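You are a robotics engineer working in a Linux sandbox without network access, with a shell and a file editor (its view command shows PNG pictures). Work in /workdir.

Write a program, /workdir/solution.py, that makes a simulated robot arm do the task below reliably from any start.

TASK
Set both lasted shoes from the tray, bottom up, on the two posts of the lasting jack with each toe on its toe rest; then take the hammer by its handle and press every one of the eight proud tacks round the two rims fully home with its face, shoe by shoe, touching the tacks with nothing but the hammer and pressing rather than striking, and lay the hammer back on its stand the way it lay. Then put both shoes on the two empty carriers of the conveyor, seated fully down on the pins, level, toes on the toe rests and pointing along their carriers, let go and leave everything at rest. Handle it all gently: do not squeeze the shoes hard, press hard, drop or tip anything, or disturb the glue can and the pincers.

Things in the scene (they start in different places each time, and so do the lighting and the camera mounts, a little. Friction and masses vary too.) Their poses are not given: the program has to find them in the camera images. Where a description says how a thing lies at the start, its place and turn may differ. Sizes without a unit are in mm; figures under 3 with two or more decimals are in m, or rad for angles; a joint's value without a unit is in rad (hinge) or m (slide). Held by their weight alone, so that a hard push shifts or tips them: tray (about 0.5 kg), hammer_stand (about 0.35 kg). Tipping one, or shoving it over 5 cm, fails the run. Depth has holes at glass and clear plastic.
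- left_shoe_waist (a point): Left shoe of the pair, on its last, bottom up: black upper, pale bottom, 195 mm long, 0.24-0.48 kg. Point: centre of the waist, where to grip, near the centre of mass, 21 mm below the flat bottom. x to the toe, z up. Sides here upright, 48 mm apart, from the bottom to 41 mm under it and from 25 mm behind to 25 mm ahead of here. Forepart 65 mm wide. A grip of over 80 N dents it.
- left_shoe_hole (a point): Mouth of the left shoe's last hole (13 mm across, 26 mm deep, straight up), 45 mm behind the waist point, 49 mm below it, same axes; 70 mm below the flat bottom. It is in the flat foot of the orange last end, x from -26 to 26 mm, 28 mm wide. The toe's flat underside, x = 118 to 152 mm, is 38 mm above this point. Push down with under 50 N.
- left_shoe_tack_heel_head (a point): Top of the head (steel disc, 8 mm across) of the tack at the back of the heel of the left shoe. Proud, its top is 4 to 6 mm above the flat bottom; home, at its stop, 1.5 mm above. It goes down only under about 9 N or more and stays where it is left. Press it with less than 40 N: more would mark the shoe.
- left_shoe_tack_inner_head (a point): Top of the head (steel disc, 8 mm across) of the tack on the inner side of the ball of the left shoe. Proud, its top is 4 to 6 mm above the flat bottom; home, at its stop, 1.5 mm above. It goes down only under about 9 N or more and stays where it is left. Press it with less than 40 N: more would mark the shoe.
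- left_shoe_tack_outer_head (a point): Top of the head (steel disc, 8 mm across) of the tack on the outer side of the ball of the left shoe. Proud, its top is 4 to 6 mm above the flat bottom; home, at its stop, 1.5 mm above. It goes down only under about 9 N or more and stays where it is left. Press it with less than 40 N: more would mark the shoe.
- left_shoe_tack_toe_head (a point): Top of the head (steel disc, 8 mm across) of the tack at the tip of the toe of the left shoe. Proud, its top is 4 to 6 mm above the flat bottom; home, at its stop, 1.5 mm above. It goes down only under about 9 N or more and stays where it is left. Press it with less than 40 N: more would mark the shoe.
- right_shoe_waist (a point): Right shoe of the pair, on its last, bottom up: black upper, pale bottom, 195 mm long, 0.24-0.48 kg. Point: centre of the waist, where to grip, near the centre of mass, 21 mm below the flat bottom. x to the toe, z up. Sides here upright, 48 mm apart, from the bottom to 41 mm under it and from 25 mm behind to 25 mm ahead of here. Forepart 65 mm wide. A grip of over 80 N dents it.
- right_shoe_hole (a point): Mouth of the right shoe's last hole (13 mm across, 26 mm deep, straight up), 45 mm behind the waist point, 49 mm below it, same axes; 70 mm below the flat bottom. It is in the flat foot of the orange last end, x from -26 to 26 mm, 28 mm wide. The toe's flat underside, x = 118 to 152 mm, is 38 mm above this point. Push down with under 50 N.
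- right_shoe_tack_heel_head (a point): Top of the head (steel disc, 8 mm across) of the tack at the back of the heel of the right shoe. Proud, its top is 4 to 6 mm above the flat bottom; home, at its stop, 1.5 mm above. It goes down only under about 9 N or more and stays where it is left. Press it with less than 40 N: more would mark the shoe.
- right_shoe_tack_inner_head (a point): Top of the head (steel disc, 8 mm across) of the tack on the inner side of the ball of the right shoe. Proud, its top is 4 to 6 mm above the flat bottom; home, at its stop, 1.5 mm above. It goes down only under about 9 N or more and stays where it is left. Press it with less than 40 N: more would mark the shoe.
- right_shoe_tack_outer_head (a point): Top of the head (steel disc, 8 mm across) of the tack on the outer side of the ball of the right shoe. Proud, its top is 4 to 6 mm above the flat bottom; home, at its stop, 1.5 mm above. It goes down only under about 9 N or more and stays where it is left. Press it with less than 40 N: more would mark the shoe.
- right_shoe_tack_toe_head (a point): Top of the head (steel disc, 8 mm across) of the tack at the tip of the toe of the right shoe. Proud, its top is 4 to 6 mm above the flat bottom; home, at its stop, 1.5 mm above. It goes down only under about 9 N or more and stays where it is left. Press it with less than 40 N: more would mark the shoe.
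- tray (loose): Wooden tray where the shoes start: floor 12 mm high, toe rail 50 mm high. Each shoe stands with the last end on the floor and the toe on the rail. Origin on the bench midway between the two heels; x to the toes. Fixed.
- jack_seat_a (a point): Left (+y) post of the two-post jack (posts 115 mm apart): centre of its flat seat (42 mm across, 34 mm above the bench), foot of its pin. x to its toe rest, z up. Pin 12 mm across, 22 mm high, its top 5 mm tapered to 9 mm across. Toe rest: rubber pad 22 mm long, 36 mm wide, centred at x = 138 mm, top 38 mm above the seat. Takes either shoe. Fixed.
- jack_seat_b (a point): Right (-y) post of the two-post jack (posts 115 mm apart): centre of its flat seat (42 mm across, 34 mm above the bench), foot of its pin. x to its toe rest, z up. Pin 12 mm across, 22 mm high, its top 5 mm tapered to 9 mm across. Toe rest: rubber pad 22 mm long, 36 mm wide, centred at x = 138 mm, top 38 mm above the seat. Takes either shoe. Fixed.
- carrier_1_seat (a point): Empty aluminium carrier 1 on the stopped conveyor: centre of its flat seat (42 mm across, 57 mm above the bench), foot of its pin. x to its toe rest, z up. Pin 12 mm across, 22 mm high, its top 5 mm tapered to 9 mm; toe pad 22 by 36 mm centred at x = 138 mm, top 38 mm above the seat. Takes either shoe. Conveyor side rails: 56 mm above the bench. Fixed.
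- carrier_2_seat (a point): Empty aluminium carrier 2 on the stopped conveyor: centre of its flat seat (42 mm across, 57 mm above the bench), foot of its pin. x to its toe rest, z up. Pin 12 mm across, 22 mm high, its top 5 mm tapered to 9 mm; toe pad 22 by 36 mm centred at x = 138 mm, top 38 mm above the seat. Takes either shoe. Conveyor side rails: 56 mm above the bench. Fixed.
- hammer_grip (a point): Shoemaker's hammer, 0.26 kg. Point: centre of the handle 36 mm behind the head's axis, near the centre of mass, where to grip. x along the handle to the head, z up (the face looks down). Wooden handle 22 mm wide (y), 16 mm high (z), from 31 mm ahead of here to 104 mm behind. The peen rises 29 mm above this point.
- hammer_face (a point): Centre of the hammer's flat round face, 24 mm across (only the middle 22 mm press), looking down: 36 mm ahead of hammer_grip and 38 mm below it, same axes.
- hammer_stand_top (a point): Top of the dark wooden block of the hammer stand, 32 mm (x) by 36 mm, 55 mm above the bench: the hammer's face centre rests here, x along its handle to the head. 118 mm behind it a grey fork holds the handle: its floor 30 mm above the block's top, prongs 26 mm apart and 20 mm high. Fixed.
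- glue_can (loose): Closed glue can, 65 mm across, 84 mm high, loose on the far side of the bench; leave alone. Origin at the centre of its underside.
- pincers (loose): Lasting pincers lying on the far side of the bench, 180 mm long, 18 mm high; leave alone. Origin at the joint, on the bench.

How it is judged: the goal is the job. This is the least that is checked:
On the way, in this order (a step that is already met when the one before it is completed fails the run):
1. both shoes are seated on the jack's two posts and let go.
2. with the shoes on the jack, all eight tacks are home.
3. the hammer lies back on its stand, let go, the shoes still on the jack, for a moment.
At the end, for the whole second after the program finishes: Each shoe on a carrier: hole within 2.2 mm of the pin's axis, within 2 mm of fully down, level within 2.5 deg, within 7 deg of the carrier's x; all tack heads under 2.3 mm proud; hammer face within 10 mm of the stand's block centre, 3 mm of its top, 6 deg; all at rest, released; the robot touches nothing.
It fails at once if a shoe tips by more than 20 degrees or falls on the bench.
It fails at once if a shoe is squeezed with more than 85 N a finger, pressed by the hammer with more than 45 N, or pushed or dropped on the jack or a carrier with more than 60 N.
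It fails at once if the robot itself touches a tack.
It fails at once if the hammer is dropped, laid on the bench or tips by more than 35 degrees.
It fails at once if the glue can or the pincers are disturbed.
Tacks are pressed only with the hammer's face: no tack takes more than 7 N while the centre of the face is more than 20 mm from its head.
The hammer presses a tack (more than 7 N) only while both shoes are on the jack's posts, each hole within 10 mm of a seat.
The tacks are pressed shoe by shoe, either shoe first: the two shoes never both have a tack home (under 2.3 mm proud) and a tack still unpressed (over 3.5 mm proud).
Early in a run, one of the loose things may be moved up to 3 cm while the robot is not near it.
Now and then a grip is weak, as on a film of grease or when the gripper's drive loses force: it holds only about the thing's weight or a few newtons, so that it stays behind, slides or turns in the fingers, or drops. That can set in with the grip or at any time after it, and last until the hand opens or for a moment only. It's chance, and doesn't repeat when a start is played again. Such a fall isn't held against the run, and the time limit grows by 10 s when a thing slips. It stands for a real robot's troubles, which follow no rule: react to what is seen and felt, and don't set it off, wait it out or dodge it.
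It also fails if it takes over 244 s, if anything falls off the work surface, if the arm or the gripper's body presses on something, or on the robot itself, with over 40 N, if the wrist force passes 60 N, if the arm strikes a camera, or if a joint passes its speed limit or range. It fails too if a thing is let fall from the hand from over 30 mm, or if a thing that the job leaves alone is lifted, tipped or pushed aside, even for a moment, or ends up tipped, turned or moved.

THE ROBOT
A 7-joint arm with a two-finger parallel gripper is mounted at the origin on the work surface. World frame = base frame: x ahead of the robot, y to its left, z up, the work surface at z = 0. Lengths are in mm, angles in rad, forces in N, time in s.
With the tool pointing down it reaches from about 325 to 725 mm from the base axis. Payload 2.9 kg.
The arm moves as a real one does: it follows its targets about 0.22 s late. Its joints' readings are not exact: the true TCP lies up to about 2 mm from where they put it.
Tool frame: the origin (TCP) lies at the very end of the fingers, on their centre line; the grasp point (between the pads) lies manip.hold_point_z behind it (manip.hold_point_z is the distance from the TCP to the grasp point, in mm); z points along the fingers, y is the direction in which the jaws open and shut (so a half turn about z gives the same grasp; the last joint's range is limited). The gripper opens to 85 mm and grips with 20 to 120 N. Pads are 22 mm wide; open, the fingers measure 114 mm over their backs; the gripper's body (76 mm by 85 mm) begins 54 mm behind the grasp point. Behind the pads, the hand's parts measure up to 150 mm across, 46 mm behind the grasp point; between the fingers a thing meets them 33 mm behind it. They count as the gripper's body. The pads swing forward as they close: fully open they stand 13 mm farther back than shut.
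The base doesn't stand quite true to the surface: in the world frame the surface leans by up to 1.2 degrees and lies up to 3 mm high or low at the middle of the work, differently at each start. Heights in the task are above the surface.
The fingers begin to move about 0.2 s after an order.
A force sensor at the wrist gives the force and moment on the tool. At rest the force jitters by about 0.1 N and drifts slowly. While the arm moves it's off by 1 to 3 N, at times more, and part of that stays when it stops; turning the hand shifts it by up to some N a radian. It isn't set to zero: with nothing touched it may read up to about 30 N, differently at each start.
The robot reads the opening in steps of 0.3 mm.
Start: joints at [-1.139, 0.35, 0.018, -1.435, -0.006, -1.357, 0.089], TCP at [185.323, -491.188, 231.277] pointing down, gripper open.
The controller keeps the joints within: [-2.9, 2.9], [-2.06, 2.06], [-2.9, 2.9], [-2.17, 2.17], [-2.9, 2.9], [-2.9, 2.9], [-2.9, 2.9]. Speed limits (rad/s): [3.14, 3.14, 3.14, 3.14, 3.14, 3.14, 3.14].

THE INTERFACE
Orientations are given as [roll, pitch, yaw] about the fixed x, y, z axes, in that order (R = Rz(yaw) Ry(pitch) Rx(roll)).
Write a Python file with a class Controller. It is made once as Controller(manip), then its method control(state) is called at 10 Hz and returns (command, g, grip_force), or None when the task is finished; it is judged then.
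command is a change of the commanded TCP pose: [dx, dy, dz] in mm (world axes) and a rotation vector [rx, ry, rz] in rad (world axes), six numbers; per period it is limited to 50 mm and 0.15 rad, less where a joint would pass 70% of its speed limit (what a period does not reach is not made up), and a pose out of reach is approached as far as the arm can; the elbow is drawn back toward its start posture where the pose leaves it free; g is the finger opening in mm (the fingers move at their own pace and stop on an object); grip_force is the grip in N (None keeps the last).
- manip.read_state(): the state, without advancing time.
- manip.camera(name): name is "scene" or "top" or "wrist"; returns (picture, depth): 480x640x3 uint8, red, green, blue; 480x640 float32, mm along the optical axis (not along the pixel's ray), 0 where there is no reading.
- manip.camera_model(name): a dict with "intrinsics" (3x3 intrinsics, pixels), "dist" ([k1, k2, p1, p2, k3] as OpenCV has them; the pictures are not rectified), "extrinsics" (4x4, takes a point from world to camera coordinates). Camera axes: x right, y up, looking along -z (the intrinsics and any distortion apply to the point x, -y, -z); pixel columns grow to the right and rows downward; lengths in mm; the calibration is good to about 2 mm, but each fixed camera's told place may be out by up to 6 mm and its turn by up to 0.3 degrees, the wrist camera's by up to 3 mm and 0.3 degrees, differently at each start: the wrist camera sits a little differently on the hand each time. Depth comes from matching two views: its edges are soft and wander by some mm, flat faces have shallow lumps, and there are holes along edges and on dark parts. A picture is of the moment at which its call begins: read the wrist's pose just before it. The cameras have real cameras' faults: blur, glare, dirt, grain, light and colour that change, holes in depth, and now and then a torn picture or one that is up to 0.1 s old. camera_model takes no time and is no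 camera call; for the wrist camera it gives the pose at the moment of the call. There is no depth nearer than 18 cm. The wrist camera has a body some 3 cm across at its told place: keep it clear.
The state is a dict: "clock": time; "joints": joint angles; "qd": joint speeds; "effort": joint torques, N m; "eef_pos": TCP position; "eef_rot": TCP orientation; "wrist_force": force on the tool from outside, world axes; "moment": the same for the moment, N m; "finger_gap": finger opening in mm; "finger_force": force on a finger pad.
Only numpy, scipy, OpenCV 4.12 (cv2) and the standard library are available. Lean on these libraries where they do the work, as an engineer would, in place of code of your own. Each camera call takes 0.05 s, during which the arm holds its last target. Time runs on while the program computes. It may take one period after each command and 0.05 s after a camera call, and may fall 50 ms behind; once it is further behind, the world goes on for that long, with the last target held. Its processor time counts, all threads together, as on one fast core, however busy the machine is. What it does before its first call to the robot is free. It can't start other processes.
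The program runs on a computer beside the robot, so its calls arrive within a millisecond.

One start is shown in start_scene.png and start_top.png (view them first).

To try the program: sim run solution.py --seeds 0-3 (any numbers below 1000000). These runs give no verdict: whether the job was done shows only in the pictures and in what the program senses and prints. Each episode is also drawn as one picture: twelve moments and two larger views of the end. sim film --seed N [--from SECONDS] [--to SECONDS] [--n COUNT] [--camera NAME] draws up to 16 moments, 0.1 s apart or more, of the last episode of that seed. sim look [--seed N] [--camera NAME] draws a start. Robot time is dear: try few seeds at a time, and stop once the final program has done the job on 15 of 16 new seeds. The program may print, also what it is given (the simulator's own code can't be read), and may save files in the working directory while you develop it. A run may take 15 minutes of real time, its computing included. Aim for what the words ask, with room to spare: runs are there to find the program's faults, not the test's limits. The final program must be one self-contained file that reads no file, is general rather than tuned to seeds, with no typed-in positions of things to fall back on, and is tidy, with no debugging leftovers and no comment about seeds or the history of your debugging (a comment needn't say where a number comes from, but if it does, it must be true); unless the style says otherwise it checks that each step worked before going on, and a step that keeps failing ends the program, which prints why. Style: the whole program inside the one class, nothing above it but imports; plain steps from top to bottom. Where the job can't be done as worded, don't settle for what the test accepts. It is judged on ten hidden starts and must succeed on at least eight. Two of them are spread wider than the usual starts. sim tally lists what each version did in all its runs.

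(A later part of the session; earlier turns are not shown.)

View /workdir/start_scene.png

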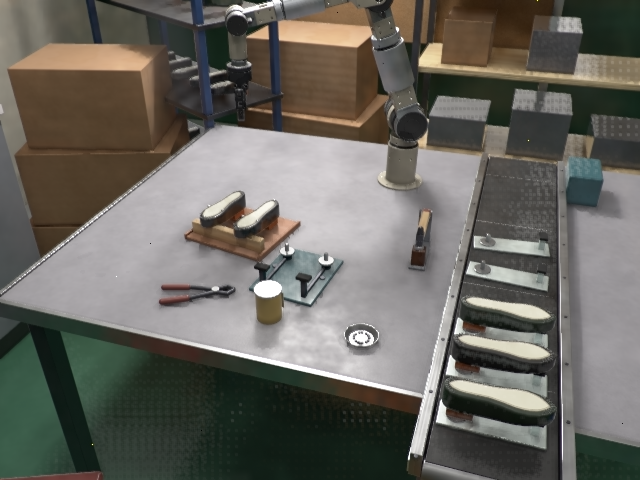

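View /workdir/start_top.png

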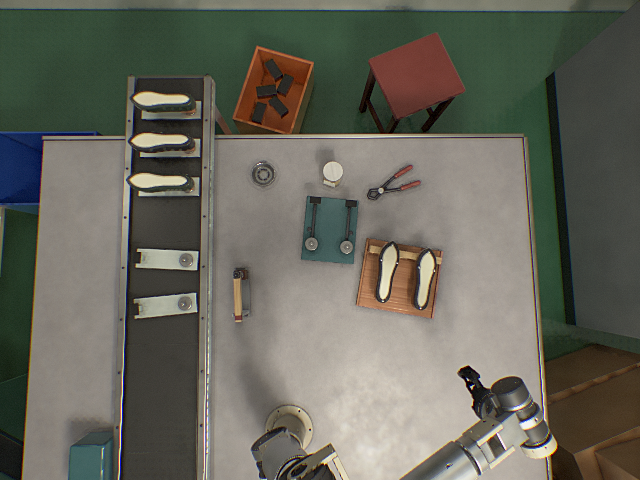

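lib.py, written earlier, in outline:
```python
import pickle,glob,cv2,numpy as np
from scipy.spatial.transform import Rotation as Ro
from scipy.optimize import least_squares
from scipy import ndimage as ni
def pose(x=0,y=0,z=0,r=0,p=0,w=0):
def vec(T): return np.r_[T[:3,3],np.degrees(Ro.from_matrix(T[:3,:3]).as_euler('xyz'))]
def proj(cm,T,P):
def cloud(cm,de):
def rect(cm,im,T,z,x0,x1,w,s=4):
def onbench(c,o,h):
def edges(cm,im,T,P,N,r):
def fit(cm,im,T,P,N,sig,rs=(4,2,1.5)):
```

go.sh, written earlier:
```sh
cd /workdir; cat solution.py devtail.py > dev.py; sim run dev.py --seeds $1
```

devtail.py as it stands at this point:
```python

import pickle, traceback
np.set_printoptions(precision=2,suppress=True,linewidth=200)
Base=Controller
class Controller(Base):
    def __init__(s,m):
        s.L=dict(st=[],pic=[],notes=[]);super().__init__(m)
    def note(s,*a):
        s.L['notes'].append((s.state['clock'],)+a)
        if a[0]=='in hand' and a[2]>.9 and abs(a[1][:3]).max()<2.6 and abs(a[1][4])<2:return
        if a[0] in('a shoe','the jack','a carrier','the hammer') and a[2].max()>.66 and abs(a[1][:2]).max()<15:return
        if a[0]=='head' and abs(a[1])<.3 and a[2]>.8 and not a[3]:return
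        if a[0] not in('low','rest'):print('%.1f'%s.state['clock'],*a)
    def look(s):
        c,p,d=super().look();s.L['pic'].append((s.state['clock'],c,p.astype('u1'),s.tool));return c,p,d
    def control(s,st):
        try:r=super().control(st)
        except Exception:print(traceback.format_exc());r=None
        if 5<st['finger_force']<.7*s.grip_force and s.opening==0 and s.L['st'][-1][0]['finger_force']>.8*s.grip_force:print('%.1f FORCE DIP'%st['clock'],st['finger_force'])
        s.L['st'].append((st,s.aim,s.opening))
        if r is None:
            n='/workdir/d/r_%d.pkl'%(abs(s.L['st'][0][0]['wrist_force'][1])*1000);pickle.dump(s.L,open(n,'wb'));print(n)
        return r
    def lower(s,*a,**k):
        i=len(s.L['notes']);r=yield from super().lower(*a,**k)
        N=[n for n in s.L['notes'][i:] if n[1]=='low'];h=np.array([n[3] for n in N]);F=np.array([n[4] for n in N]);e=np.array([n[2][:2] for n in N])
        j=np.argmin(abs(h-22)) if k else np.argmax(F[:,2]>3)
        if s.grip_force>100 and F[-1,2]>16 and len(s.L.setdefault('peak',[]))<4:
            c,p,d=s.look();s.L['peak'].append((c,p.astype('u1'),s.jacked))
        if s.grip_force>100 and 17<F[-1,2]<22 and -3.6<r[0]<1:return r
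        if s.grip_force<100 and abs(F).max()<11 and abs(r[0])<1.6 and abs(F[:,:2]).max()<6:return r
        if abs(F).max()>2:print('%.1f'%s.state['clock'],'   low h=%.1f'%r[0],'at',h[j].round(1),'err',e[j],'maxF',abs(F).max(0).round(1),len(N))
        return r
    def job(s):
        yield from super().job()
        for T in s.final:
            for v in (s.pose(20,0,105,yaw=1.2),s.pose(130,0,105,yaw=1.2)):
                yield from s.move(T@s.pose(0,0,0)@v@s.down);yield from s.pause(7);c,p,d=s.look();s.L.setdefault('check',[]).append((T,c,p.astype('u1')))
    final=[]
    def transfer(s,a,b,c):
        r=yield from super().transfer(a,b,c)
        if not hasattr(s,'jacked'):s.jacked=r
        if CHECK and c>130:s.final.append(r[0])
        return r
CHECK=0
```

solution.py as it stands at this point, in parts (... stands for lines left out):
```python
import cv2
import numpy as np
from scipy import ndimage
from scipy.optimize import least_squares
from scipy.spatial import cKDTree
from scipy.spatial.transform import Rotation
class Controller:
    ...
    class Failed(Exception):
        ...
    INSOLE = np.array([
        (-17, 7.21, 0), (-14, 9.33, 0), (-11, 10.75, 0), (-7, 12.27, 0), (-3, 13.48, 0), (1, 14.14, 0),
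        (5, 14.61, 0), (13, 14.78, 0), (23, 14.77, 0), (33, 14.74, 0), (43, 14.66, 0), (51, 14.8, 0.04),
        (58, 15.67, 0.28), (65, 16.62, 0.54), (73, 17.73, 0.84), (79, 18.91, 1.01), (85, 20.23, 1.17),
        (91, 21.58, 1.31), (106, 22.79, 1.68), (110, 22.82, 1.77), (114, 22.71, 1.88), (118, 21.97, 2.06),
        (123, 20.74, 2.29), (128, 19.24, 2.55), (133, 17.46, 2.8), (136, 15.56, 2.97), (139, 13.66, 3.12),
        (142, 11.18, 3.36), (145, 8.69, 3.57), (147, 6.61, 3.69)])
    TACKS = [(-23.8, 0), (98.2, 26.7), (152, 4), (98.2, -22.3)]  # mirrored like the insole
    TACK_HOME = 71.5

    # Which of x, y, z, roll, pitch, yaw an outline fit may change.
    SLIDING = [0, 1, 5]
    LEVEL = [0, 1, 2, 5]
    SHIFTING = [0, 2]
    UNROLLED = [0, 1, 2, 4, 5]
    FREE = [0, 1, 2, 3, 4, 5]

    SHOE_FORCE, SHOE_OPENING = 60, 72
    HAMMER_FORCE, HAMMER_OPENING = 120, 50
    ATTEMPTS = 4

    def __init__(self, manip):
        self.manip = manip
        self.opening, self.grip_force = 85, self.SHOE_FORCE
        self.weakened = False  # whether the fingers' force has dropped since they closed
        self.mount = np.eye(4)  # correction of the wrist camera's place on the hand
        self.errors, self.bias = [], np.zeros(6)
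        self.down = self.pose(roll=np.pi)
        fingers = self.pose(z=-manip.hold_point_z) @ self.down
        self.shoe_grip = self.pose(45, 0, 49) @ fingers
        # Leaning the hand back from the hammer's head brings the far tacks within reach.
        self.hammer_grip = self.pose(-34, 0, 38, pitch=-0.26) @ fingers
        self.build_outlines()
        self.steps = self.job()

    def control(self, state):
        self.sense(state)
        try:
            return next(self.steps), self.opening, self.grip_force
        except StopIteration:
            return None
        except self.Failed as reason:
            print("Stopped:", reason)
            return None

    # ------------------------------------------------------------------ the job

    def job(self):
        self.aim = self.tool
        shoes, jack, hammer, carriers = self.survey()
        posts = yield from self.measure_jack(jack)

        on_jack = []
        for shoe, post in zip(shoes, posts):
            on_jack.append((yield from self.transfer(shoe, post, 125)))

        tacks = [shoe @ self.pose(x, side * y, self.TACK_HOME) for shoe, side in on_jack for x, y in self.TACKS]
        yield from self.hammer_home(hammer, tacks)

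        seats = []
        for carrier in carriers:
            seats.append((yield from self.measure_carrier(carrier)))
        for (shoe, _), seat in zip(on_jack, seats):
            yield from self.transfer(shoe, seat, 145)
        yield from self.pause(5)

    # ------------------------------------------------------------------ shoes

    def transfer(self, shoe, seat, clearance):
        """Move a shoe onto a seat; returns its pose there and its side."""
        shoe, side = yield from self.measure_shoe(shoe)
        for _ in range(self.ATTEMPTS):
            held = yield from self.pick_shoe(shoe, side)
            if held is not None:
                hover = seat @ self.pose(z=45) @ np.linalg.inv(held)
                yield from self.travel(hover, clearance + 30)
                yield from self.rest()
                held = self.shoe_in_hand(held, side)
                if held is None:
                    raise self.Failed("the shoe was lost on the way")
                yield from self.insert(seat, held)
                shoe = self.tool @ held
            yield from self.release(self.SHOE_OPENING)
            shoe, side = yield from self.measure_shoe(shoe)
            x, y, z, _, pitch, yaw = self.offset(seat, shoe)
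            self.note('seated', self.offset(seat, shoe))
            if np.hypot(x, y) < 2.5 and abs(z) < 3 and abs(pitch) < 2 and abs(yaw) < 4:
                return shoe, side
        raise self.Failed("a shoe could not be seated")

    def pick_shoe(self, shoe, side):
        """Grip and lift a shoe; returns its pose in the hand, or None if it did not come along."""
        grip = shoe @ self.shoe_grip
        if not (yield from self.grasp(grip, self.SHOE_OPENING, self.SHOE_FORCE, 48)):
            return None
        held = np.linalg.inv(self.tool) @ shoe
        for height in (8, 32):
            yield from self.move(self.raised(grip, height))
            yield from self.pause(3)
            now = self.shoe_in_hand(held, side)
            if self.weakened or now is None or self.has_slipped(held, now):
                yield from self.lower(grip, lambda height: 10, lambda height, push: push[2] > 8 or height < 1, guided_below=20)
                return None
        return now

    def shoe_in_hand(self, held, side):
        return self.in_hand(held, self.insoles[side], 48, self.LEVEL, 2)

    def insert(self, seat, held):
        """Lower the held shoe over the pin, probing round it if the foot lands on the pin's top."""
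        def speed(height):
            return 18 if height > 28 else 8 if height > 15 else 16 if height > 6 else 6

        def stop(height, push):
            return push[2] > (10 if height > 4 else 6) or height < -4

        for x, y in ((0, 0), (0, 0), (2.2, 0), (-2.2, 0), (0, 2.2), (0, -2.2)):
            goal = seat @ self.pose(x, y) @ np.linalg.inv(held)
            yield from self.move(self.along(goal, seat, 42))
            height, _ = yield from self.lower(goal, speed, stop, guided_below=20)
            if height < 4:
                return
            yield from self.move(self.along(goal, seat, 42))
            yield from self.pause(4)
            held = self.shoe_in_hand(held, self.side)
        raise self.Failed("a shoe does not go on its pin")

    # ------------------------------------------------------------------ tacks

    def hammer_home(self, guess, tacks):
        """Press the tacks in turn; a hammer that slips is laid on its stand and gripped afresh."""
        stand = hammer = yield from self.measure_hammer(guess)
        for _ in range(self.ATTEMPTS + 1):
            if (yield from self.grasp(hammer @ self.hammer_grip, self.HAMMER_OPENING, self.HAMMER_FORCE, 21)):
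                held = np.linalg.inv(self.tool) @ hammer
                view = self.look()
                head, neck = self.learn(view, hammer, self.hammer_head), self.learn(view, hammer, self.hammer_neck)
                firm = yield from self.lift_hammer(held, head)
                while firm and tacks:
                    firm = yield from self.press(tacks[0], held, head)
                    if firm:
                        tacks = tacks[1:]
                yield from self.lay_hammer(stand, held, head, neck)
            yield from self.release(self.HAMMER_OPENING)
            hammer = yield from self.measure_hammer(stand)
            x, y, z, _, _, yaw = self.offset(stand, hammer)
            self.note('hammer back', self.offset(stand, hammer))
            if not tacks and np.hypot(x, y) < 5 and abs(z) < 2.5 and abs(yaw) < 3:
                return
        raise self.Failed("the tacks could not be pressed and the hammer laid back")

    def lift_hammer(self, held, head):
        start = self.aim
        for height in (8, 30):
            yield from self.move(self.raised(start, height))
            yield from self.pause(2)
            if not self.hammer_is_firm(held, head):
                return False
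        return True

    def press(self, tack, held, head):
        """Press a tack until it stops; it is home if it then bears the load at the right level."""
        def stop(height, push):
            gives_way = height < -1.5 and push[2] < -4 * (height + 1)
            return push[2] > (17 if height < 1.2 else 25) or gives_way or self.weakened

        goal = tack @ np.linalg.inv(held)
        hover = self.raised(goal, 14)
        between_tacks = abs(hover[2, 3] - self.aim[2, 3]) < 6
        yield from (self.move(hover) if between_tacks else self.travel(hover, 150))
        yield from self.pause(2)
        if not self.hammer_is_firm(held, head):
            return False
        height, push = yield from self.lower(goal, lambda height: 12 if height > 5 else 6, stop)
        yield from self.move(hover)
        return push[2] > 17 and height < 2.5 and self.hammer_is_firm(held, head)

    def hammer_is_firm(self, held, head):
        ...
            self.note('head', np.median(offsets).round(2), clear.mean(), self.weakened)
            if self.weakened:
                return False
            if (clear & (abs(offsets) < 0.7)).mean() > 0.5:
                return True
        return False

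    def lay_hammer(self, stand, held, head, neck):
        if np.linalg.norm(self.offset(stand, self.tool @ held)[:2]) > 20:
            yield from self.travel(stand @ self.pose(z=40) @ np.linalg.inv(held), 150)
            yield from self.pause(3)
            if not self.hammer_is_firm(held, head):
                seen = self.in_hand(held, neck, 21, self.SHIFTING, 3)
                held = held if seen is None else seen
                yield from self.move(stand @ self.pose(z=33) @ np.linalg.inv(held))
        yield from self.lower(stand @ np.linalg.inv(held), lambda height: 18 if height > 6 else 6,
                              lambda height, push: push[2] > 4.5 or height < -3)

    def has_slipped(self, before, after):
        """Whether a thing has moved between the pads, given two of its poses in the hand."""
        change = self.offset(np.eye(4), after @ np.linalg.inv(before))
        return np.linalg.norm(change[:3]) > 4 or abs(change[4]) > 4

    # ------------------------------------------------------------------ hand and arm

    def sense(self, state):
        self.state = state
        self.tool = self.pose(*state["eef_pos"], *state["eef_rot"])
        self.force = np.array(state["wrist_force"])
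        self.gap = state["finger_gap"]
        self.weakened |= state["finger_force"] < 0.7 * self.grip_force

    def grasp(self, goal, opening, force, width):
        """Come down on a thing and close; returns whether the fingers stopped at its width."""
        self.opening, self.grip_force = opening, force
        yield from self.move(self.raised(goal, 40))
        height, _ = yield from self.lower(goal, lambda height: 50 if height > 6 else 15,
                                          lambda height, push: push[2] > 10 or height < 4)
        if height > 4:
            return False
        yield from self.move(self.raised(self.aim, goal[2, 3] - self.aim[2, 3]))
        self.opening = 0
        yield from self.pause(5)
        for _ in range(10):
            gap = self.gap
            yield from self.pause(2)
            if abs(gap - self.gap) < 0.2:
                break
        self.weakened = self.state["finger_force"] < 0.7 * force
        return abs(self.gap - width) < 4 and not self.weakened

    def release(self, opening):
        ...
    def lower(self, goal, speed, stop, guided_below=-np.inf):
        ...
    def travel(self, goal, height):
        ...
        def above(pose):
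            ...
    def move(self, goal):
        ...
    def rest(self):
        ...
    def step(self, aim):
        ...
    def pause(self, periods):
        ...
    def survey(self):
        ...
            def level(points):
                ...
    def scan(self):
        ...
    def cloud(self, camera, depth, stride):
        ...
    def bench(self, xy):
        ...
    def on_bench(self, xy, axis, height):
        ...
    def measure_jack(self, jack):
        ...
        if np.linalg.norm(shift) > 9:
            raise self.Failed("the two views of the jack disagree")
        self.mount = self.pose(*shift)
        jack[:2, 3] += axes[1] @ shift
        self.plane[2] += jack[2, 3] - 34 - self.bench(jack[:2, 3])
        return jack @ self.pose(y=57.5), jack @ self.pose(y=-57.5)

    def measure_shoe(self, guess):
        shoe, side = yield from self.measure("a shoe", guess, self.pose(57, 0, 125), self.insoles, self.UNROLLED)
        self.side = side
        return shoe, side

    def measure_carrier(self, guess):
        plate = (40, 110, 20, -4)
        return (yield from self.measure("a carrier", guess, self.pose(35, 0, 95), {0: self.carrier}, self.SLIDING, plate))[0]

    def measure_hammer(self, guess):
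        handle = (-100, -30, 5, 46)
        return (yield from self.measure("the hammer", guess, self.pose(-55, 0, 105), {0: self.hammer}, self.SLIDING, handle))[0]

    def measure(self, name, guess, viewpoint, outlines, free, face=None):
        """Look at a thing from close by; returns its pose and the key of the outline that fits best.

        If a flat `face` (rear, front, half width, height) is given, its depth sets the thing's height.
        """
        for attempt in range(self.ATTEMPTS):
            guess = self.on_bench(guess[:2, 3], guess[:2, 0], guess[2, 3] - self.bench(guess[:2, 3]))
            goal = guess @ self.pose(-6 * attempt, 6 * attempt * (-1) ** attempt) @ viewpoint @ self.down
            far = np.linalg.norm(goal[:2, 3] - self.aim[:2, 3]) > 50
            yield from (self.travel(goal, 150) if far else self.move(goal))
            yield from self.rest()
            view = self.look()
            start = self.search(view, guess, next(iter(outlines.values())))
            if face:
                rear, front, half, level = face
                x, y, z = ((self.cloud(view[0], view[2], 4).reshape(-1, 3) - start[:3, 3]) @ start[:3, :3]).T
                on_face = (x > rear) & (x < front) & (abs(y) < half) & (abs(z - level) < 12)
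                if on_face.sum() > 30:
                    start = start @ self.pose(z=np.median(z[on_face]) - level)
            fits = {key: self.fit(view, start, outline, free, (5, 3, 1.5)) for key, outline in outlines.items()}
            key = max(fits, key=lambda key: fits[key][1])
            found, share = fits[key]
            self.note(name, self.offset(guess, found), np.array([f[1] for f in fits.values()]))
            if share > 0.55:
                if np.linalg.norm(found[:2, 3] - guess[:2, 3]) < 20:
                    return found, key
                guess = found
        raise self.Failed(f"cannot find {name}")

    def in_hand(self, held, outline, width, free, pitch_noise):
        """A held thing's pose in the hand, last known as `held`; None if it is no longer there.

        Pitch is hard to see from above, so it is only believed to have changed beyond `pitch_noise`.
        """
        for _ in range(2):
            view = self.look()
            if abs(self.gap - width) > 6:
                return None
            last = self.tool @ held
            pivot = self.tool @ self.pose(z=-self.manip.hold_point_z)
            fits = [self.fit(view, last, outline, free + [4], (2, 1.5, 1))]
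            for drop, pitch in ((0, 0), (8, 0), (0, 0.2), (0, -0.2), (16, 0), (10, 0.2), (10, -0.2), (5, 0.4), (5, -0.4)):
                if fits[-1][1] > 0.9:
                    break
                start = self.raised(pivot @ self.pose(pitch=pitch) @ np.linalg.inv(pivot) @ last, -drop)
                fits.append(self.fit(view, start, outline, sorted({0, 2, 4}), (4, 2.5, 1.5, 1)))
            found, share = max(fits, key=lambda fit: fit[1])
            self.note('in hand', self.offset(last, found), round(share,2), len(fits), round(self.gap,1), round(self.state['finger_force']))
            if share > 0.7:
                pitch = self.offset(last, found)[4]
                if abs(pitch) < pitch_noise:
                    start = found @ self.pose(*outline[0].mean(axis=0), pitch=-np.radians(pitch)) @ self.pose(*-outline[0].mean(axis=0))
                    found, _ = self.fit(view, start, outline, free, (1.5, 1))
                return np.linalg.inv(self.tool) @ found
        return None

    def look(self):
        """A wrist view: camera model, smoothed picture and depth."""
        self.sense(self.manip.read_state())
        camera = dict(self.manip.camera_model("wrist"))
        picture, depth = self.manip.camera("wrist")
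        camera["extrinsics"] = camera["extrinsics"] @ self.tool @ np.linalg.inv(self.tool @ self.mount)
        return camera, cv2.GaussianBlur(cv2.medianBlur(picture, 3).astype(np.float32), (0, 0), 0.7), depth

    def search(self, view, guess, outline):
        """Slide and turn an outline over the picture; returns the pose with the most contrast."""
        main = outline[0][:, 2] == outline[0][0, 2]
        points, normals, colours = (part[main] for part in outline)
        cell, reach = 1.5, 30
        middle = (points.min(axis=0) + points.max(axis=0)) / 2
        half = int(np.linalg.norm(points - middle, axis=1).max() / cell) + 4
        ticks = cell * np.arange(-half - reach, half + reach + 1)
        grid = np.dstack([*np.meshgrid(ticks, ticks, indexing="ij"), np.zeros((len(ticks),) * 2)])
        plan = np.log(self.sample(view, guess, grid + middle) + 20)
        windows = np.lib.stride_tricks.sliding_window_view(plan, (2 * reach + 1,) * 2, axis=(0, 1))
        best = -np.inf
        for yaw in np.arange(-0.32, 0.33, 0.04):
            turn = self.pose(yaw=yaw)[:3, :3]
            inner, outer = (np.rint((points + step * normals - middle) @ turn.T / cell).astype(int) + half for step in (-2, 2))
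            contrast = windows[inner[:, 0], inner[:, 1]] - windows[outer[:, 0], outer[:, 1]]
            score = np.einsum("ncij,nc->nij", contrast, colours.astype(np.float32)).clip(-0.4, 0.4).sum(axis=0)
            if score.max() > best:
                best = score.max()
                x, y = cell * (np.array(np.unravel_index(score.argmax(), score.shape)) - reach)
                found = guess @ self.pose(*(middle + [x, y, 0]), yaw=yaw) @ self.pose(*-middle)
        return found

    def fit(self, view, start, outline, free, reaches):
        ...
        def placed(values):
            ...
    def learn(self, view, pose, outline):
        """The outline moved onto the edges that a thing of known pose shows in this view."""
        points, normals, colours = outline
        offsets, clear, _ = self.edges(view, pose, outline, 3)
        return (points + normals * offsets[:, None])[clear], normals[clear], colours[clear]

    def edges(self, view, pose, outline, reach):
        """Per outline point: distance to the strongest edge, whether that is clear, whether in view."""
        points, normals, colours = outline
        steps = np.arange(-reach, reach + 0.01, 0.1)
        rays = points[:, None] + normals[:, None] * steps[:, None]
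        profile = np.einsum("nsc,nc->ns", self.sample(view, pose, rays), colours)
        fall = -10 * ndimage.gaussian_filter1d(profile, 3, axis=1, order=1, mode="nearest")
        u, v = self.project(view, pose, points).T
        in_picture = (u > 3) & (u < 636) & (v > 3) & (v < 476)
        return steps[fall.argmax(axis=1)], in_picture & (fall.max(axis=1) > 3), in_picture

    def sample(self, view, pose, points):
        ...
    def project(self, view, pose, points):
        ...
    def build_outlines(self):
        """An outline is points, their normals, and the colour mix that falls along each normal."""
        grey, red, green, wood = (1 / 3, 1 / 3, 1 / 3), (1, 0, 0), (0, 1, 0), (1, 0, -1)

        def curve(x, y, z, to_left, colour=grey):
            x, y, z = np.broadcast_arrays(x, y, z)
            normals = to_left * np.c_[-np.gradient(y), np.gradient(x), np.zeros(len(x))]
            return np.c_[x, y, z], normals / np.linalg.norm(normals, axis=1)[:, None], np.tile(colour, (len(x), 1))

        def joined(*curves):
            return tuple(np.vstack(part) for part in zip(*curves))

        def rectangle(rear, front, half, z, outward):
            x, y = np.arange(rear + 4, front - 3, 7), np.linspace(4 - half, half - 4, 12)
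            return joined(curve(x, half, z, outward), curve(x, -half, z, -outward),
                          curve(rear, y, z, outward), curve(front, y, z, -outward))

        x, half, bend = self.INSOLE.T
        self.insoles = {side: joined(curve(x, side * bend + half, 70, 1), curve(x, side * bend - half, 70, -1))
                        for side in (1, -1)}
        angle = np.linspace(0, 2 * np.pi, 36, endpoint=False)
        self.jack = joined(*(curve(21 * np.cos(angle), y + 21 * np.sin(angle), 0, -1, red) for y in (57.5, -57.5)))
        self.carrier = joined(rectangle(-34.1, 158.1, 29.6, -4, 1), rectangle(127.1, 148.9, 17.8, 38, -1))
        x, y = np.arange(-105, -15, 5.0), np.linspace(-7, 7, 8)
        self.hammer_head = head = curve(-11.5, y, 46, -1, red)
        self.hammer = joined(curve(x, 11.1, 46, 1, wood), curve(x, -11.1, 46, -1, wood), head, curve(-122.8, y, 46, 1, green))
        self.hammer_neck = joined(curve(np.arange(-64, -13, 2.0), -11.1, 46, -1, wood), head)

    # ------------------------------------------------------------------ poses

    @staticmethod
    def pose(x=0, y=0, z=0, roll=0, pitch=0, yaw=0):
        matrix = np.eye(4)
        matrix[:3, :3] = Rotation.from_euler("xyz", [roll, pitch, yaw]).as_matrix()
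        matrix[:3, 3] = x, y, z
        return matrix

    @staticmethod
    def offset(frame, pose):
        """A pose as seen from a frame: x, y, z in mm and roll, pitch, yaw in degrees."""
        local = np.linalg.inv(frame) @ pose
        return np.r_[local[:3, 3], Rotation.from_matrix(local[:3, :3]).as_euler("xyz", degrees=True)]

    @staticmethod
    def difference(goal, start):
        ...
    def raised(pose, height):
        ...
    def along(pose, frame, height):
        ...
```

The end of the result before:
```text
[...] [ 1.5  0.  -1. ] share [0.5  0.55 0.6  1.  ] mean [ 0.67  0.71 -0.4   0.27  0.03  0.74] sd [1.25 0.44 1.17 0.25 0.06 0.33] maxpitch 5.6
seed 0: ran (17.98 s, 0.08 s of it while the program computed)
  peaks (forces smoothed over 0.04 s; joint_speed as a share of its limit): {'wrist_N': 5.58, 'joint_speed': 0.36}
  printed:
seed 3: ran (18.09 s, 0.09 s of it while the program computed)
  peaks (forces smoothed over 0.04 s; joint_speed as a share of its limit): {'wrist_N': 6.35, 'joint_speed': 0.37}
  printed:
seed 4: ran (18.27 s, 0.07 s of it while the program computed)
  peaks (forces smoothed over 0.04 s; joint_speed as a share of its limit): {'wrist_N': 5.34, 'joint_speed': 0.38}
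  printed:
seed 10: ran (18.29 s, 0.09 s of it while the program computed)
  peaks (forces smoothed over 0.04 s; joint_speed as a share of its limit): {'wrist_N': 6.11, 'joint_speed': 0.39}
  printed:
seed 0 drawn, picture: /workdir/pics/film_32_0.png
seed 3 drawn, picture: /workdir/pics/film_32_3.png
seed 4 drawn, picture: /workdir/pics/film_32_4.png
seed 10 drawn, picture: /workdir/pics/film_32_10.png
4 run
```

```bash
cd /workdir; python3 -c "
import cv2,numpy as np
I=[cv2.imread('pics/film_32_%d.png'%i)[675:] for i in (0,3,4,10)]
I=[np.hstack([a[:,:600],cv2.resize(a[130:330,800:1066],(600,450))]) for a in I];cv2.imwrite('o.png',cv2.resize(np.vstack([np.hstack(I[:2]),np.hstack(I[2:])]),None,fx=.8,fy=.8))"
```

View /workdir/o.png

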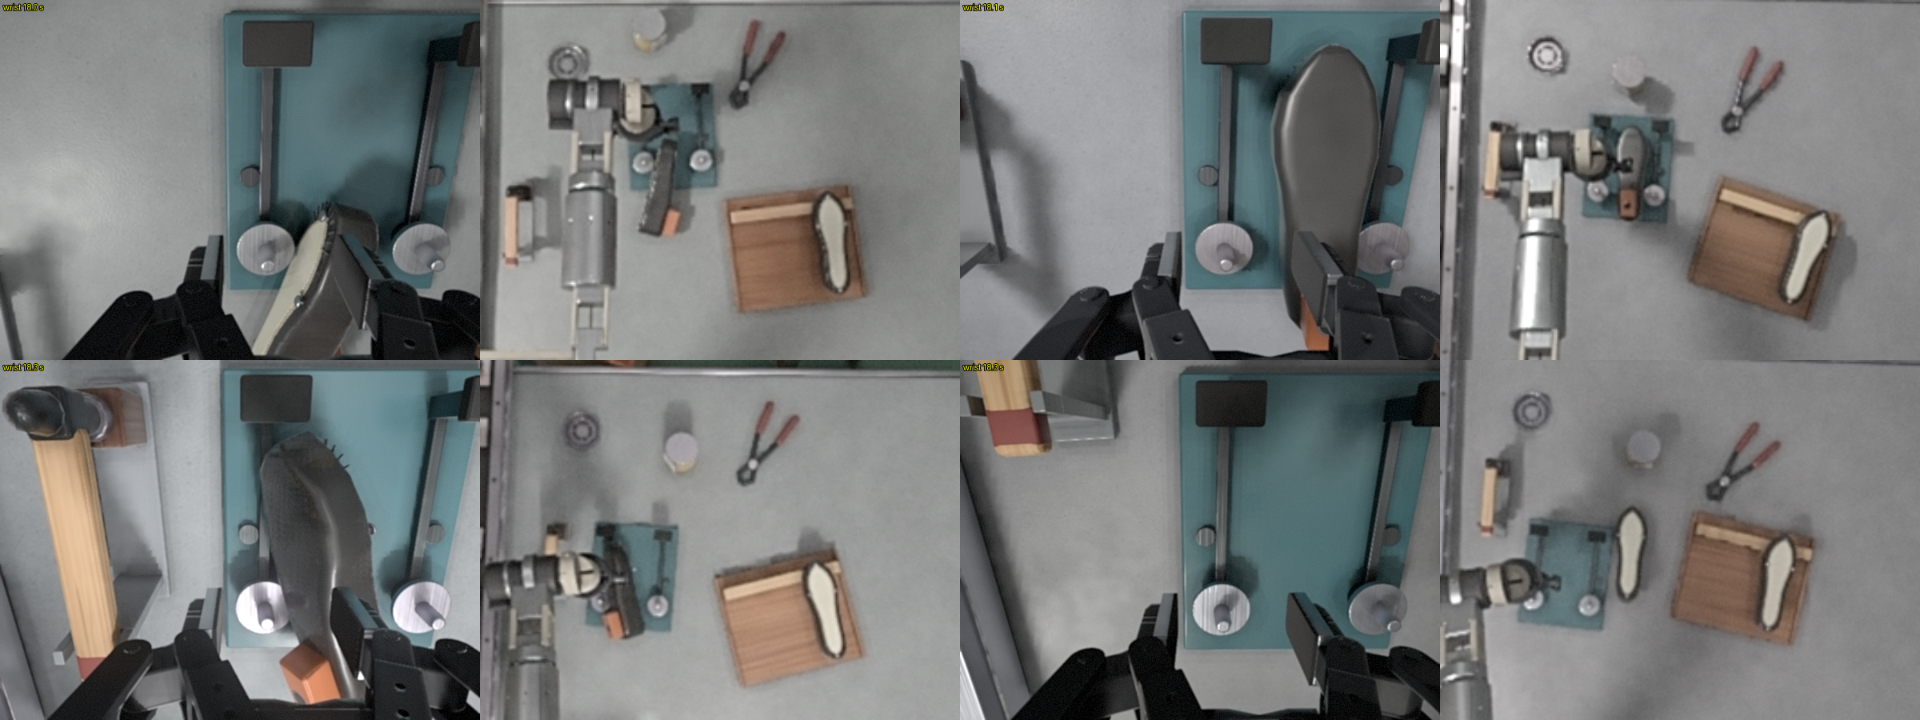

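```bash
cd /workdir; python3 -c "
from lib import *
for f in sorted(glob.glob('d/r_*.pkl')):
  L=pickle.load(open(f,'rb'));q=np.array([s[0]['joints'] for s in L['st']]);p=np.array([s[0]['eef_pos'] for s in L['st']]);r=np.hypot(p[:,0],p[:,1])
  if len(q)>900:print(f,'jack',L['pic'][1][3][:2,3].round(),'q4',q[:,3].min().round(2),q[:,3].max().round(2),'at',L['st'][q[:,3].argmax()][0]['clock'].__round__(),'r',r.min().round(),r.max().round(),'q7',q[:,6].min().round(1),q[:,6].max().round(1),'q6',q[:,5].min().round(1),q[:,5].max().round(1))
"
```

```text
d/r_13067.pkl jack [538. -20.] q4 -1.94 -0.86 at 140 r 446.0 706.0 q7 -2.1 1.4 q6 -1.5 -0.6
d/r_1316.pkl jack [467. -30.] q4 -2.11 -0.84 at 122 r 417.0 693.0 q7 -0.9 1.5 q6 -1.5 -0.7
d/r_13252.pkl jack [513.  37.] q4 -2.01 -0.82 at 142 r 416.0 697.0 q7 -0.9 1.7 q6 -1.5 -0.6
d/r_14006.pkl jack [ 622. -138.] q4 -1.82 -0.75 at 163 r 500.0 775.0 q7 -0.9 1.2 q6 -1.5 -0.7
d/r_16496.pkl jack [596. -33.] q4 -1.78 -0.62 at 142 r 469.0 741.0 q7 -2.1 1.4 q6 -1.6 -0.7
d/r_18211.pkl jack [ 635. -164.] q4 -1.69 -0.68 at 125 r 507.0 794.0 q7 -0.9 1.2 q6 -1.5 -0.7
d/r_18594.pkl jack [591. -37.] q4 -1.8 -0.21 at 140 r 469.0 773.0 q7 -2.1 1.4 q6 -1.9 -0.7
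d/r_24208.pkl jack [437.   2.] q4 -2.16 -0.91 at 117 r 379.0 694.0 q7 -0.8 1.6 q6 -1.5 -0.7
d/r_2832.pkl jack [ 608. -138.] q4 -1.73 -0.86 at 122 r 497.0 758.0 q7 -0.9 1.3 q6 -1.5 -0.7
d/r_31954.pkl jack [574.  23.] q4 -2.09 -0.96 at 123 r 430.0 710.0 q7 -0.9 1.5 q6 -1.5 -0.6
d/r_4885.pkl jack [546.  35.] q4 -1.91 -0.75 at 126 r 437.0 710.0 q7 -0.8 1.6 q6 -1.6 -0.7
d/r_5132.pkl jack [ 608. -131.] q4 -1.73 -0.57 at 148 r 498.0 766.0 q7 -2.1 1.1 q6 -1.6 -0.8
d/r_6935.pkl jack [572. -99.] q4 -1.84 -0.8 at 125 r 479.0 719.0 q7 -0.9 1.3 q6 -1.5 -0.7
d/r_758.pkl jack [558. -26.] q4 -1.88 -0.8 at 123 r 456.0 704.0 q7 -0.9 1.4 q6 -1.5 -0.6
d/r_79.pkl jack [536. -93.] q4 -1.95 -0.88 at 125 r 467.0 696.0 q7 -0.9 1.3 q6 -1.5 -0.7
```

```bash
cd /workdir; cp solution.py old1.py; python3 - <<'E'
s=open('solution.py').read()
def rep(a,b):
    global s
    assert s.count(a)==1,(a,s.count(a))
    s=s.replace(a,b)
def between(a,b,new):
    global s
    i=s.index(a);j=s.index(b,i);s=s[:i]+new+s[j:]
between('    TACKS = [','    # Which of','''    # Where the hammer's face goes (y mirrored like the insole): on each tack, slightly towards the rim.
    TACKS = [(-27, 0), (97, 28.5), (152, 4), (97, -24)]
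    TACK_HOME = 71.5  # height of a pressed tack's top in the shoe's frame

''')
between('    SHIFTING = [0, 2]','    def control','''    SHIFTING = [0, 2]
    UNROLLED = [0, 1, 2, 4, 5]

    SHOE_WIDTH, SHOE_OPENING, SHOE_FORCE = 48, 72, 60
    HAMMER_WIDTH, HAMMER_OPENING, HAMMER_FORCE = 22, 50, 120
    FULLY_OPEN = 85
    ATTEMPTS = 4

    def __init__(self, manip):
        self.manip = manip
        self.opening, self.grip_force = self.FULLY_OPEN, self.SHOE_FORCE
        self.aim = None  # the pose last commanded
        self.errors, self.bias = [], np.zeros(6)  # offsets seen between commands and readings, and their median
        self.weakened = False  # whether the fingers' force has dropped since they closed
        self.last_holding = None  # the hand's pose when the fingers last had something between them
        self.plane = None  # the bench: z = a x + b y + c
        self.mount = np.eye(4)  # correction of the wrist camera's place on the hand
        self.down = self.pose(roll=np.pi)
        self.fingers = self.pose(z=-manip.hold_point_z) @ self.down  # the tool, seen from its grasp point
        self.build_outlines()
        self.steps = self.job()

''')
between('    def job(self)','    def lift_hammer','''    def job(self):
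        self.aim = self.tool
        shoes, jack, hammer, carriers = self.survey()
        posts = yield from self.measure_jack(jack)

        on_jack = []
        for shoe, post in zip(shoes, posts):
            on_jack.append((yield from self.transfer(shoe, post, 155)))

        tacks = [shoe @ self.pose(x, side * y, self.TACK_HOME) for shoe, side in on_jack for x, y in self.TACKS]
        yield from self.press_all(hammer, tacks)

        seats = []
        for carrier in carriers:
            seats.append((yield from self.measure_carrier(carrier)))
        for (shoe, _), seat in zip(on_jack, seats):
            yield from self.transfer(shoe, seat, 175)

        yield from self.pause(5)
        print("Done: eight tacks home, the hammer on its stand, both shoes on the carriers.")

    # ------------------------------------------------------------------ shoes

    def transfer(self, guess, seat, travel_height):
        """Move a shoe onto a seat; returns its pose there and which way its forepart bends."""
        shoe, side = yield from self.measure_shoe(guess)
        for _ in range(self.ATTEMPTS):
            held = yield from self.pick_shoe(shoe, self.insoles[side])
            if held is not None:
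                yield from self.travel(seat @ self.pose(z=45) @ np.linalg.inv(held), travel_height)
                shoe = yield from self.insert(seat, held, self.insoles[side])
            yield from self.release(self.SHOE_OPENING)
            shoe, side = yield from self.measure_shoe(shoe)
            x, y, z, _, pitch, yaw = self.offset(seat, shoe)
            self.note('seated', self.offset(seat, shoe))
            if np.hypot(x, y) < 2.5 and abs(z) < 3 and abs(pitch) < 2 and abs(yaw) < 4:
                return shoe, side
            print("The shoe slipped or is not seated: gripping it again.")
        raise self.Failed("a shoe could not be seated")

    def pick_shoe(self, shoe, insole):
        """Grip and lift a shoe; returns its pose in the hand, or sets it back if it slips."""
        grip = shoe @ self.pose(45, 0, 49) @ self.fingers
        if not (yield from self.grasp(grip, self.SHOE_WIDTH, self.SHOE_OPENING, self.SHOE_FORCE)):
            return None
        gripped = np.linalg.inv(self.tool) @ shoe
        for lift in (8, 32):
            yield from self.move(self.raised(grip, lift))
            yield from self.pause(2)
            held = self.in_hand(gripped, insole, self.LEVEL, 2.5)
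            if self.weakened or held is None or self.has_slipped(gripped, held):
                yield from self.lower(grip, lambda height: 10, lambda height, push: push[2] > 8 or height < 1, 20)
                return None
        return held

    def insert(self, seat, held, insole):
        """Lower the held shoe over the pin, probing round if the foot lands on the pin's top.

        Returns where the shoe is believed to be.
        """
        def speed(height):
            return 18 if height > 28 else 8 if height > 15 else 16 if height > 6 else 6

        def stop(height, push):
            return push[2] > (10 if height > 4 else 6) or height < -4

        for x, y in ((0, 0), (0, 0), (2.2, 0), (-2.2, 0), (0, 2.2), (0, -2.2)):
            yield from self.rest()
            if self.gap < self.SHOE_WIDTH - 10:
                print("The shoe fell from the hand.")
                return self.landing(seat, self.last_holding @ held)
            seen = self.in_hand(held, insole, self.LEVEL, 2.5)
            held = held if seen is None else seen
            goal, hover = (seat @ self.pose(x, y, z) @ np.linalg.inv(held) for z in (0, 42))
            yield from self.move(hover)
            height, _ = yield from self.lower(goal, speed, stop, 20)
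            if height < 4:
                return seat
            print("The shoe missed the pin: trying again.")
            yield from self.move(hover)
        raise self.Failed("a shoe does not go on its pin")

    def landing(self, seat, shoe):
        """Where to look for a shoe lost at this pose: on the seat below it, or on its foot and toe on the bench."""
        if np.linalg.norm(shoe[:2, 3] - seat[:2, 3]) < 10:
            return seat
        return self.on_bench(shoe[:2, 3], shoe[:2, 0], 7) @ self.pose(pitch=0.27)

    # ------------------------------------------------------------------ tacks

    def press_all(self, guess, tacks):
        """Press the tacks in turn; a hammer that slips is laid on its stand and gripped afresh."""
        # The hand leans back from the hammer's head, the more the farther away the tacks are.
        farthest = max(np.linalg.norm(tack[:2, 3]) for tack in tacks)
        grip = self.pose(-34, 0, 38, pitch=-np.clip((farthest - 690) / 310, 0.12, 0.33)) @ self.fingers
        stand = hammer = yield from self.measure_hammer(guess)
        for _ in range(self.ATTEMPTS + 1):
            if (yield from self.grasp(hammer @ grip, self.HAMMER_WIDTH, self.HAMMER_OPENING, self.HAMMER_FORCE)):
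                held = np.linalg.inv(self.tool) @ hammer
                view = self.look()
                head, neck = self.learn(view, hammer, self.hammer_head), self.learn(view, hammer, self.hammer_neck)
                firm = yield from self.lift_hammer(held, head, neck)
                while firm and tacks:
                    firm = yield from self.press(tacks[0], held, head)
                    if firm:
                        tacks = tacks[1:]
                yield from self.lay_hammer(stand, held, head, neck)
            yield from self.release(self.HAMMER_OPENING)
            hammer = yield from self.measure_hammer(stand)
            x, y, z, _, _, yaw = self.offset(stand, hammer)
            self.note('hammer back', self.offset(stand, hammer))
            if not tacks and np.hypot(x, y) < 5 and abs(z) < 2.5 and abs(yaw) < 3:
                return
            print("The hammer slipped or lies badly: gripping it again.")
        raise self.Failed("the tacks could not be pressed and the hammer laid back")

''')
between('    def lift_hammer','    def press(','''    def lift_hammer(self, held, head, neck):
        """Lift the hammer out of its fork; returns whether it came along."""
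        start = self.aim
        for lift in (8, 30):
            yield from self.move(self.raised(start, lift))
            yield from self.pause(2)
            seen = self.in_hand(held, neck, self.SHIFTING, 4)
            if not self.hammer_is_firm(held, head) or (seen is not None and self.has_slipped(held, seen)):
                return False
        return True

''')
between('    def lay_hammer','    def has_slipped','''    def lay_hammer(self, stand, held, head, neck):
        """Lower the hammer onto its stand, allowing for any slip that can be seen."""
        if np.linalg.norm(self.offset(stand, self.tool @ held)[:2]) > 20:
            yield from self.travel(stand @ self.pose(z=40) @ np.linalg.inv(held), 150)
            yield from self.pause(3)
            if self.gap < self.HAMMER_WIDTH - 10:
                raise self.Failed("the hammer fell from the hand")
            if not self.hammer_is_firm(held, head):
                seen = self.in_hand(held, neck, self.SHIFTING, 4)
                held = held if seen is None else seen
                yield from self.move(stand @ self.pose(z=33) @ np.linalg.inv(held))
        if self.gap > self.HAMMER_WIDTH - 10:
            yield from self.lower(stand @ np.linalg.inv(held), lambda height: 14 if height > 6 else 6,
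                                  lambda height, push: push[2] > 4.5 or height < -3)

''')
rep("        self.weakened |= state[\"finger_force\"] < 0.7 * self.grip_force\n","        self.weakened |= state[\"finger_force\"] < 0.7 * self.grip_force\n        if self.gap > self.SHOE_WIDTH - 10:\n            self.last_holding = self.tool\n")
rep("the hand's pose when the fingers last had something between them","the hand's pose when the fingers were last a shoe's width apart")
rep("def grasp(self, goal, opening, force, width):","def grasp(self, goal, width, opening, force):")
rep("returns whether the fingers stopped at its width.","returns whether the fingers hold its width with full force.")
rep("        return abs(self.gap - width) < 4 and not self.weakened","        return abs(self.gap - width) < 5 and not self.weakened")
between('    def measure_shoe','    def measure_hammer','''    def measure_shoe(self, guess):
        return (yield from self.measure("a shoe", guess, self.pose(57, 0, 125), self.insoles, self.UNROLLED))

    def measure_carrier(self, guess):
        self.opening = self.FULLY_OPEN
        plate = (40, 110, 20, -4)
        return (yield from self.measure("a carrier", guess, self.pose(58, 0, 100), {0: self.carrier}, self.SLIDING, plate))[0]

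''')
rep('''            guess = self.on_bench(guess[:2, 3], guess[:2, 0], guess[2, 3] - self.bench(guess[:2, 3]))
            goal = guess @ self.pose(-6 * attempt, 6 * attempt * (-1) ** attempt) @ viewpoint @ self.down
''','''            upright = self.on_bench(guess[:2, 3], guess[:2, 0], max(12, guess[2, 3] - self.bench(guess[:2, 3])))
            goal = upright @ self.pose(-6 * attempt, 6 * attempt * (-1) ** attempt) @ viewpoint @ self.down
''')
between('    def in_hand','    def look(self)','''    def in_hand(self, held, outline, free, pitch_noise):
        """A held thing's pose in the hand, last known as `held`; None if it cannot be seen.

        Pitch is hard to see from above, so a change below `pitch_noise` degrees is not believed.
        """
        for _ in range(2):
            view = self.look()
            last = self.tool @ held
            pads = self.tool @ self.pose(z=-self.manip.hold_point_z)
            found, share = self.fit(view, last, outline, free + [4], (2, 1.5, 1))
            for drop, turn in ((0, 0), (8, 0), (0, 0.2), (0, -0.2), (16, 0), (10, 0.2), (10, -0.2), (5, 0.4), (5, -0.4)):
                if share > 0.85:
                    break
                start = self.raised(pads @ self.pose(pitch=turn) @ np.linalg.inv(pads) @ last, -drop)
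                other, other_share = self.fit(view, start, outline, self.SHIFTING + [4], (4, 2.5, 1.5, 1))
                if other_share > share + 0.1:
                    found, share = other, other_share
            self.note('in hand', self.offset(last, found), round(share,2), round(self.gap,1), round(self.state['finger_force']))
            if share > 0.7:
                pitch = self.offset(last, found)[4]
                if abs(pitch) < pitch_noise:
                    middle = outline[0].mean(axis=0)
                    start = found @ self.pose(*middle, pitch=-np.radians(pitch)) @ self.pose(*-middle)
                    found, _ = self.fit(view, start, outline, free, (1.5, 1))
                return np.linalg.inv(self.tool) @ found
        return None

''')
between("        grey, red, green, wood","    # ------------------------------------------------------------------ poses",'''        grey, red, green, wood = (1 / 3, 1 / 3, 1 / 3), (1, 0, 0), (0, 1, 0), (1, 0, -1)
        cream = (1, 1, -1.35)  # tells the insole from the grey sheen on the black upper

        def curve(x, y, z, to_left, colour):
            x, y, z = np.broadcast_arrays(x, y, z)
            normals = to_left * np.c_[-np.gradient(y), np.gradient(x), np.zeros(len(x))]
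            return np.c_[x, y, z], normals / np.linalg.norm(normals, axis=1)[:, None], np.tile(colour, (len(x), 1))

        def joined(*curves):
            return tuple(np.vstack(part) for part in zip(*curves))

        x, half, bend = self.INSOLE.T
        self.insoles = {side: joined(curve(x, side * bend + half, 70, 1, cream), curve(x, side * bend - half, 70, -1, cream))
                        for side in (1, -1)}

        # The jack's two round seats.
        angle = np.linspace(0, 2 * np.pi, 36, endpoint=False)
        self.jack = joined(*(curve(21 * np.cos(angle), y + 21 * np.sin(angle), 0, -1, red) for y in (57.5, -57.5)))

        # A carrier's plate, 4 mm below its seat.
        x, y = np.linspace(-30, 154, 24), np.linspace(-25, 25, 16)
        self.carrier = joined(curve(x, 29.6, -4, 1, grey), curve(x, -29.6, -4, -1, grey),
                              curve(-34.1, y, -4, 1, grey), curve(158.1, y, -4, -1, grey))

        # The top of the hammer's handle, from the head to the red band; the neck shows while it is held.
        x, y = np.arange(-105, -15, 5.0), np.linspace(-7, 7, 8)
        self.hammer_head = curve(-11.5, y, 46, -1, red)
        self.hammer = joined(curve(x, 11.1, 46, 1, wood), curve(x, -11.1, 46, -1, wood),
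                             self.hammer_head, curve(-122.8, y, 46, 1, green))
        self.hammer_neck = joined(curve(np.arange(-64, -13, 2.0), -11.1, 46, -1, wood), self.hammer_head)

''')
rep('''        main = outline[0][:, 2] == outline[0][0, 2]
        points, normals, colours = (part[main] for part in outline)
''','''        points, normals, colours = outline
''')
i=s.index('\n    @staticmethod\n    def along');s=s[:i]
open('work.py','w').write(s)
s=open('devtail.py').read()
a=s.index("        if s.grip_force>100 and F[-1,2]>16");b=s.index("        if s.grip_force>100 and 17")
s=s[:a]+s[b:];s=s.replace("if k else","if s.grip_force<100 else").replace("a[2].max()>.66","a[2].max()>.75").replace("and c>130","and c>170")
s=s.replace("        if a[0] not in(","        if a[0]=='seated' and abs(a[1]).max()<1.2 or a[0]=='hammer back' and abs(a[1]).max()<1.5 or a[0]=='mount':return\n        if a[0] not in(").replace("        if abs(F).max()>2:print","        if abs(r[0])<.6 and abs(F).max()<9:return r\n        if abs(F).max()>2:print")
open('devtail.py','w').write(s)
E
sed -i 's/cat solution.py/cat work.py/' go.sh; sh go.sh 10,11,12; cat work.py devtail.py drop.py | sed 's/if st\[.clock.\]>s.td+1.7:return None/if st["clock"]>50:return None\n            if st["clock"]>s.td+.5:return r/' > dev2.py; sim run dev2.py --seeds 10
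```

```text
seed 10: ran (136.82 s, 0.07 s of it while the program computed)
  peaks (forces smoothed over 0.04 s; joint_speed as a share of its limit): {'wrist_N': 19.21, 'joint_speed': 0.39}
  printed:
    0.0 survey 2 1 [ 0.9   2.27 12.32 12.7 ] [2.8  4.33]
    21.9    low h=0.5 at 21.6 err [-0.57  0.1 ] maxF [ 3.5  2.  11.3] 43
    96.8 a carrier [-1.33  3.43 -1.41  0.    0.   -0.26] [0.59]
    Done: eight tacks home, the hammer on its stand, both shoes on the carriers.
    /workdir/d/r_24208.pkl
seed 11: ran (138.13 s, 0.08 s of it while the program computed)
  peaks (forces smoothed over 0.04 s; joint_speed as a share of its limit): {'wrist_N': 19.21, 'joint_speed': 0.37}
  printed:
    0.0 survey 2 1 [ 2.19  2.47 12.49 12.59] [1.4 1.9]
    62.5 head -0.35 1.0 False
    84.9 head -0.4 1.0 False
    93.8 hammer back [ 1.92  0.09  0.08  0.    0.   -0.08]
    99.1 a carrier [ 1.12 -5.75 -1.65  0.    0.   -0.44] [0.75]
    Done: eight tacks home, the hammer on its stand, both shoes on the carriers.
    /workdir/d/r_6937.pkl
seed 12: ran (166.42 s, 0.07 s of it while the program computed)
  peaks (forces smoothed over 0.04 s; joint_speed as a share of its limit): {'wrist_N': 17.49, 'joint_speed': 0.37}
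  printed:
    0.0 survey 2 1 [ 2.14  4.11 12.17 12.55] [1.98 2.66]
    47.9 FORCE DIP 19.704139530658722
    The hammer slipped or lies badly: gripping it again.
    53.4 FORCE DIP 15.899537801742554
    The hammer slipped or lies badly: gripping it again.
    71.2    low h=-3.8 at 1.6 err [-0.04 -0.2 ] maxF [ 4.9  1.4 18.5] 35
    91.0    low h=-3.9 at 2.3 err [-0.14 -0.41] maxF [ 4.   1.8 17.6] 35
    113.3 a carrier [-3.59  0.08 -0.12  0.    0.    0.16] [0.51]
    114.5 a carrier [-3.55  0.13 -0.15  0.    0.    0.17] [0.53]
    115.7 a carrier [-3.25  0.01 -0.22  0.    0.    0.55] [0.74]
    117.9 a carrier [-5.83  0.41  0.26  0.    0.    0.7 ] [0.57]
    134.2    low h=1.7 at 22.1 err [-0.03 -0.4 ] maxF [1.7 5.1 8.8] 41
    136.6 seated [ 0.93  0.05  1.53  0.   -0.17  0.14]
    143.1 FORCE DIP 19.886704087257385
    145.7 seated [-540.11 -184.55  -19.79    0.      0.02  -96.12]
    The shoe slipped or is not seated: gripping it again.
    156.8    low h=23.0 at 23.0 err [-0.06 -0.89] maxF [ 0.8  0.9 10. ] 18
    The shoe missed the pin: trying again.
    162.2    low h=1.6 at 22.5 err [-0.05 -0.13] maxF [3.3 4.9 7.2] 40
    164.6 seated [ 1.4  -0.01  1.73 -0.   -0.13  0.16]
    Done: eight tacks home, the hammer on its stand, both shoes on the carriers.
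    /workdir/d/r_18211.pkl
seed 10 drawn, picture: /workdir/pics/film_35_10.png
seed 11 drawn, picture: /workdir/pics/film_35_11.png
seed 12 drawn, picture: /workdir/pics/film_35_12.png
3 run
seed 10: ran (25.87 s, 0.17 s of it while the program computed)
  peaks (forces smoothed over 0.04 s; joint_speed as a share of its limit): {'wrist_N': 6.29, 'joint_speed': 0.39}
  printed:
    0.0 survey 2 1 [ 0.9   2.27 12.32 12.7 ] [2.8  4.33]
    The shoe fell from the hand.
    20.7 a shoe [-30.96  34.47 -10.36   0.    -6.17  -2.79] [0.15 0.2 ]
    21.9 a shoe [-17.9   22.46  31.47   0.    -5.6   -6.82] [0.22 0.22]
    23.1 a shoe [ 15.65  39.72  -2.55   0.   -25.55 -14.34] [0.25 0.25]
    24.5 a shoe [ -2.13   4.98  48.41   0.   -30.4   -7.96] [0.25 0.13]
    Stopped: cannot find a shoe
    /workdir/d/r_24208.pkl
seed 10 drawn, picture: /workdir/pics/film_36_10.png
1 run
```

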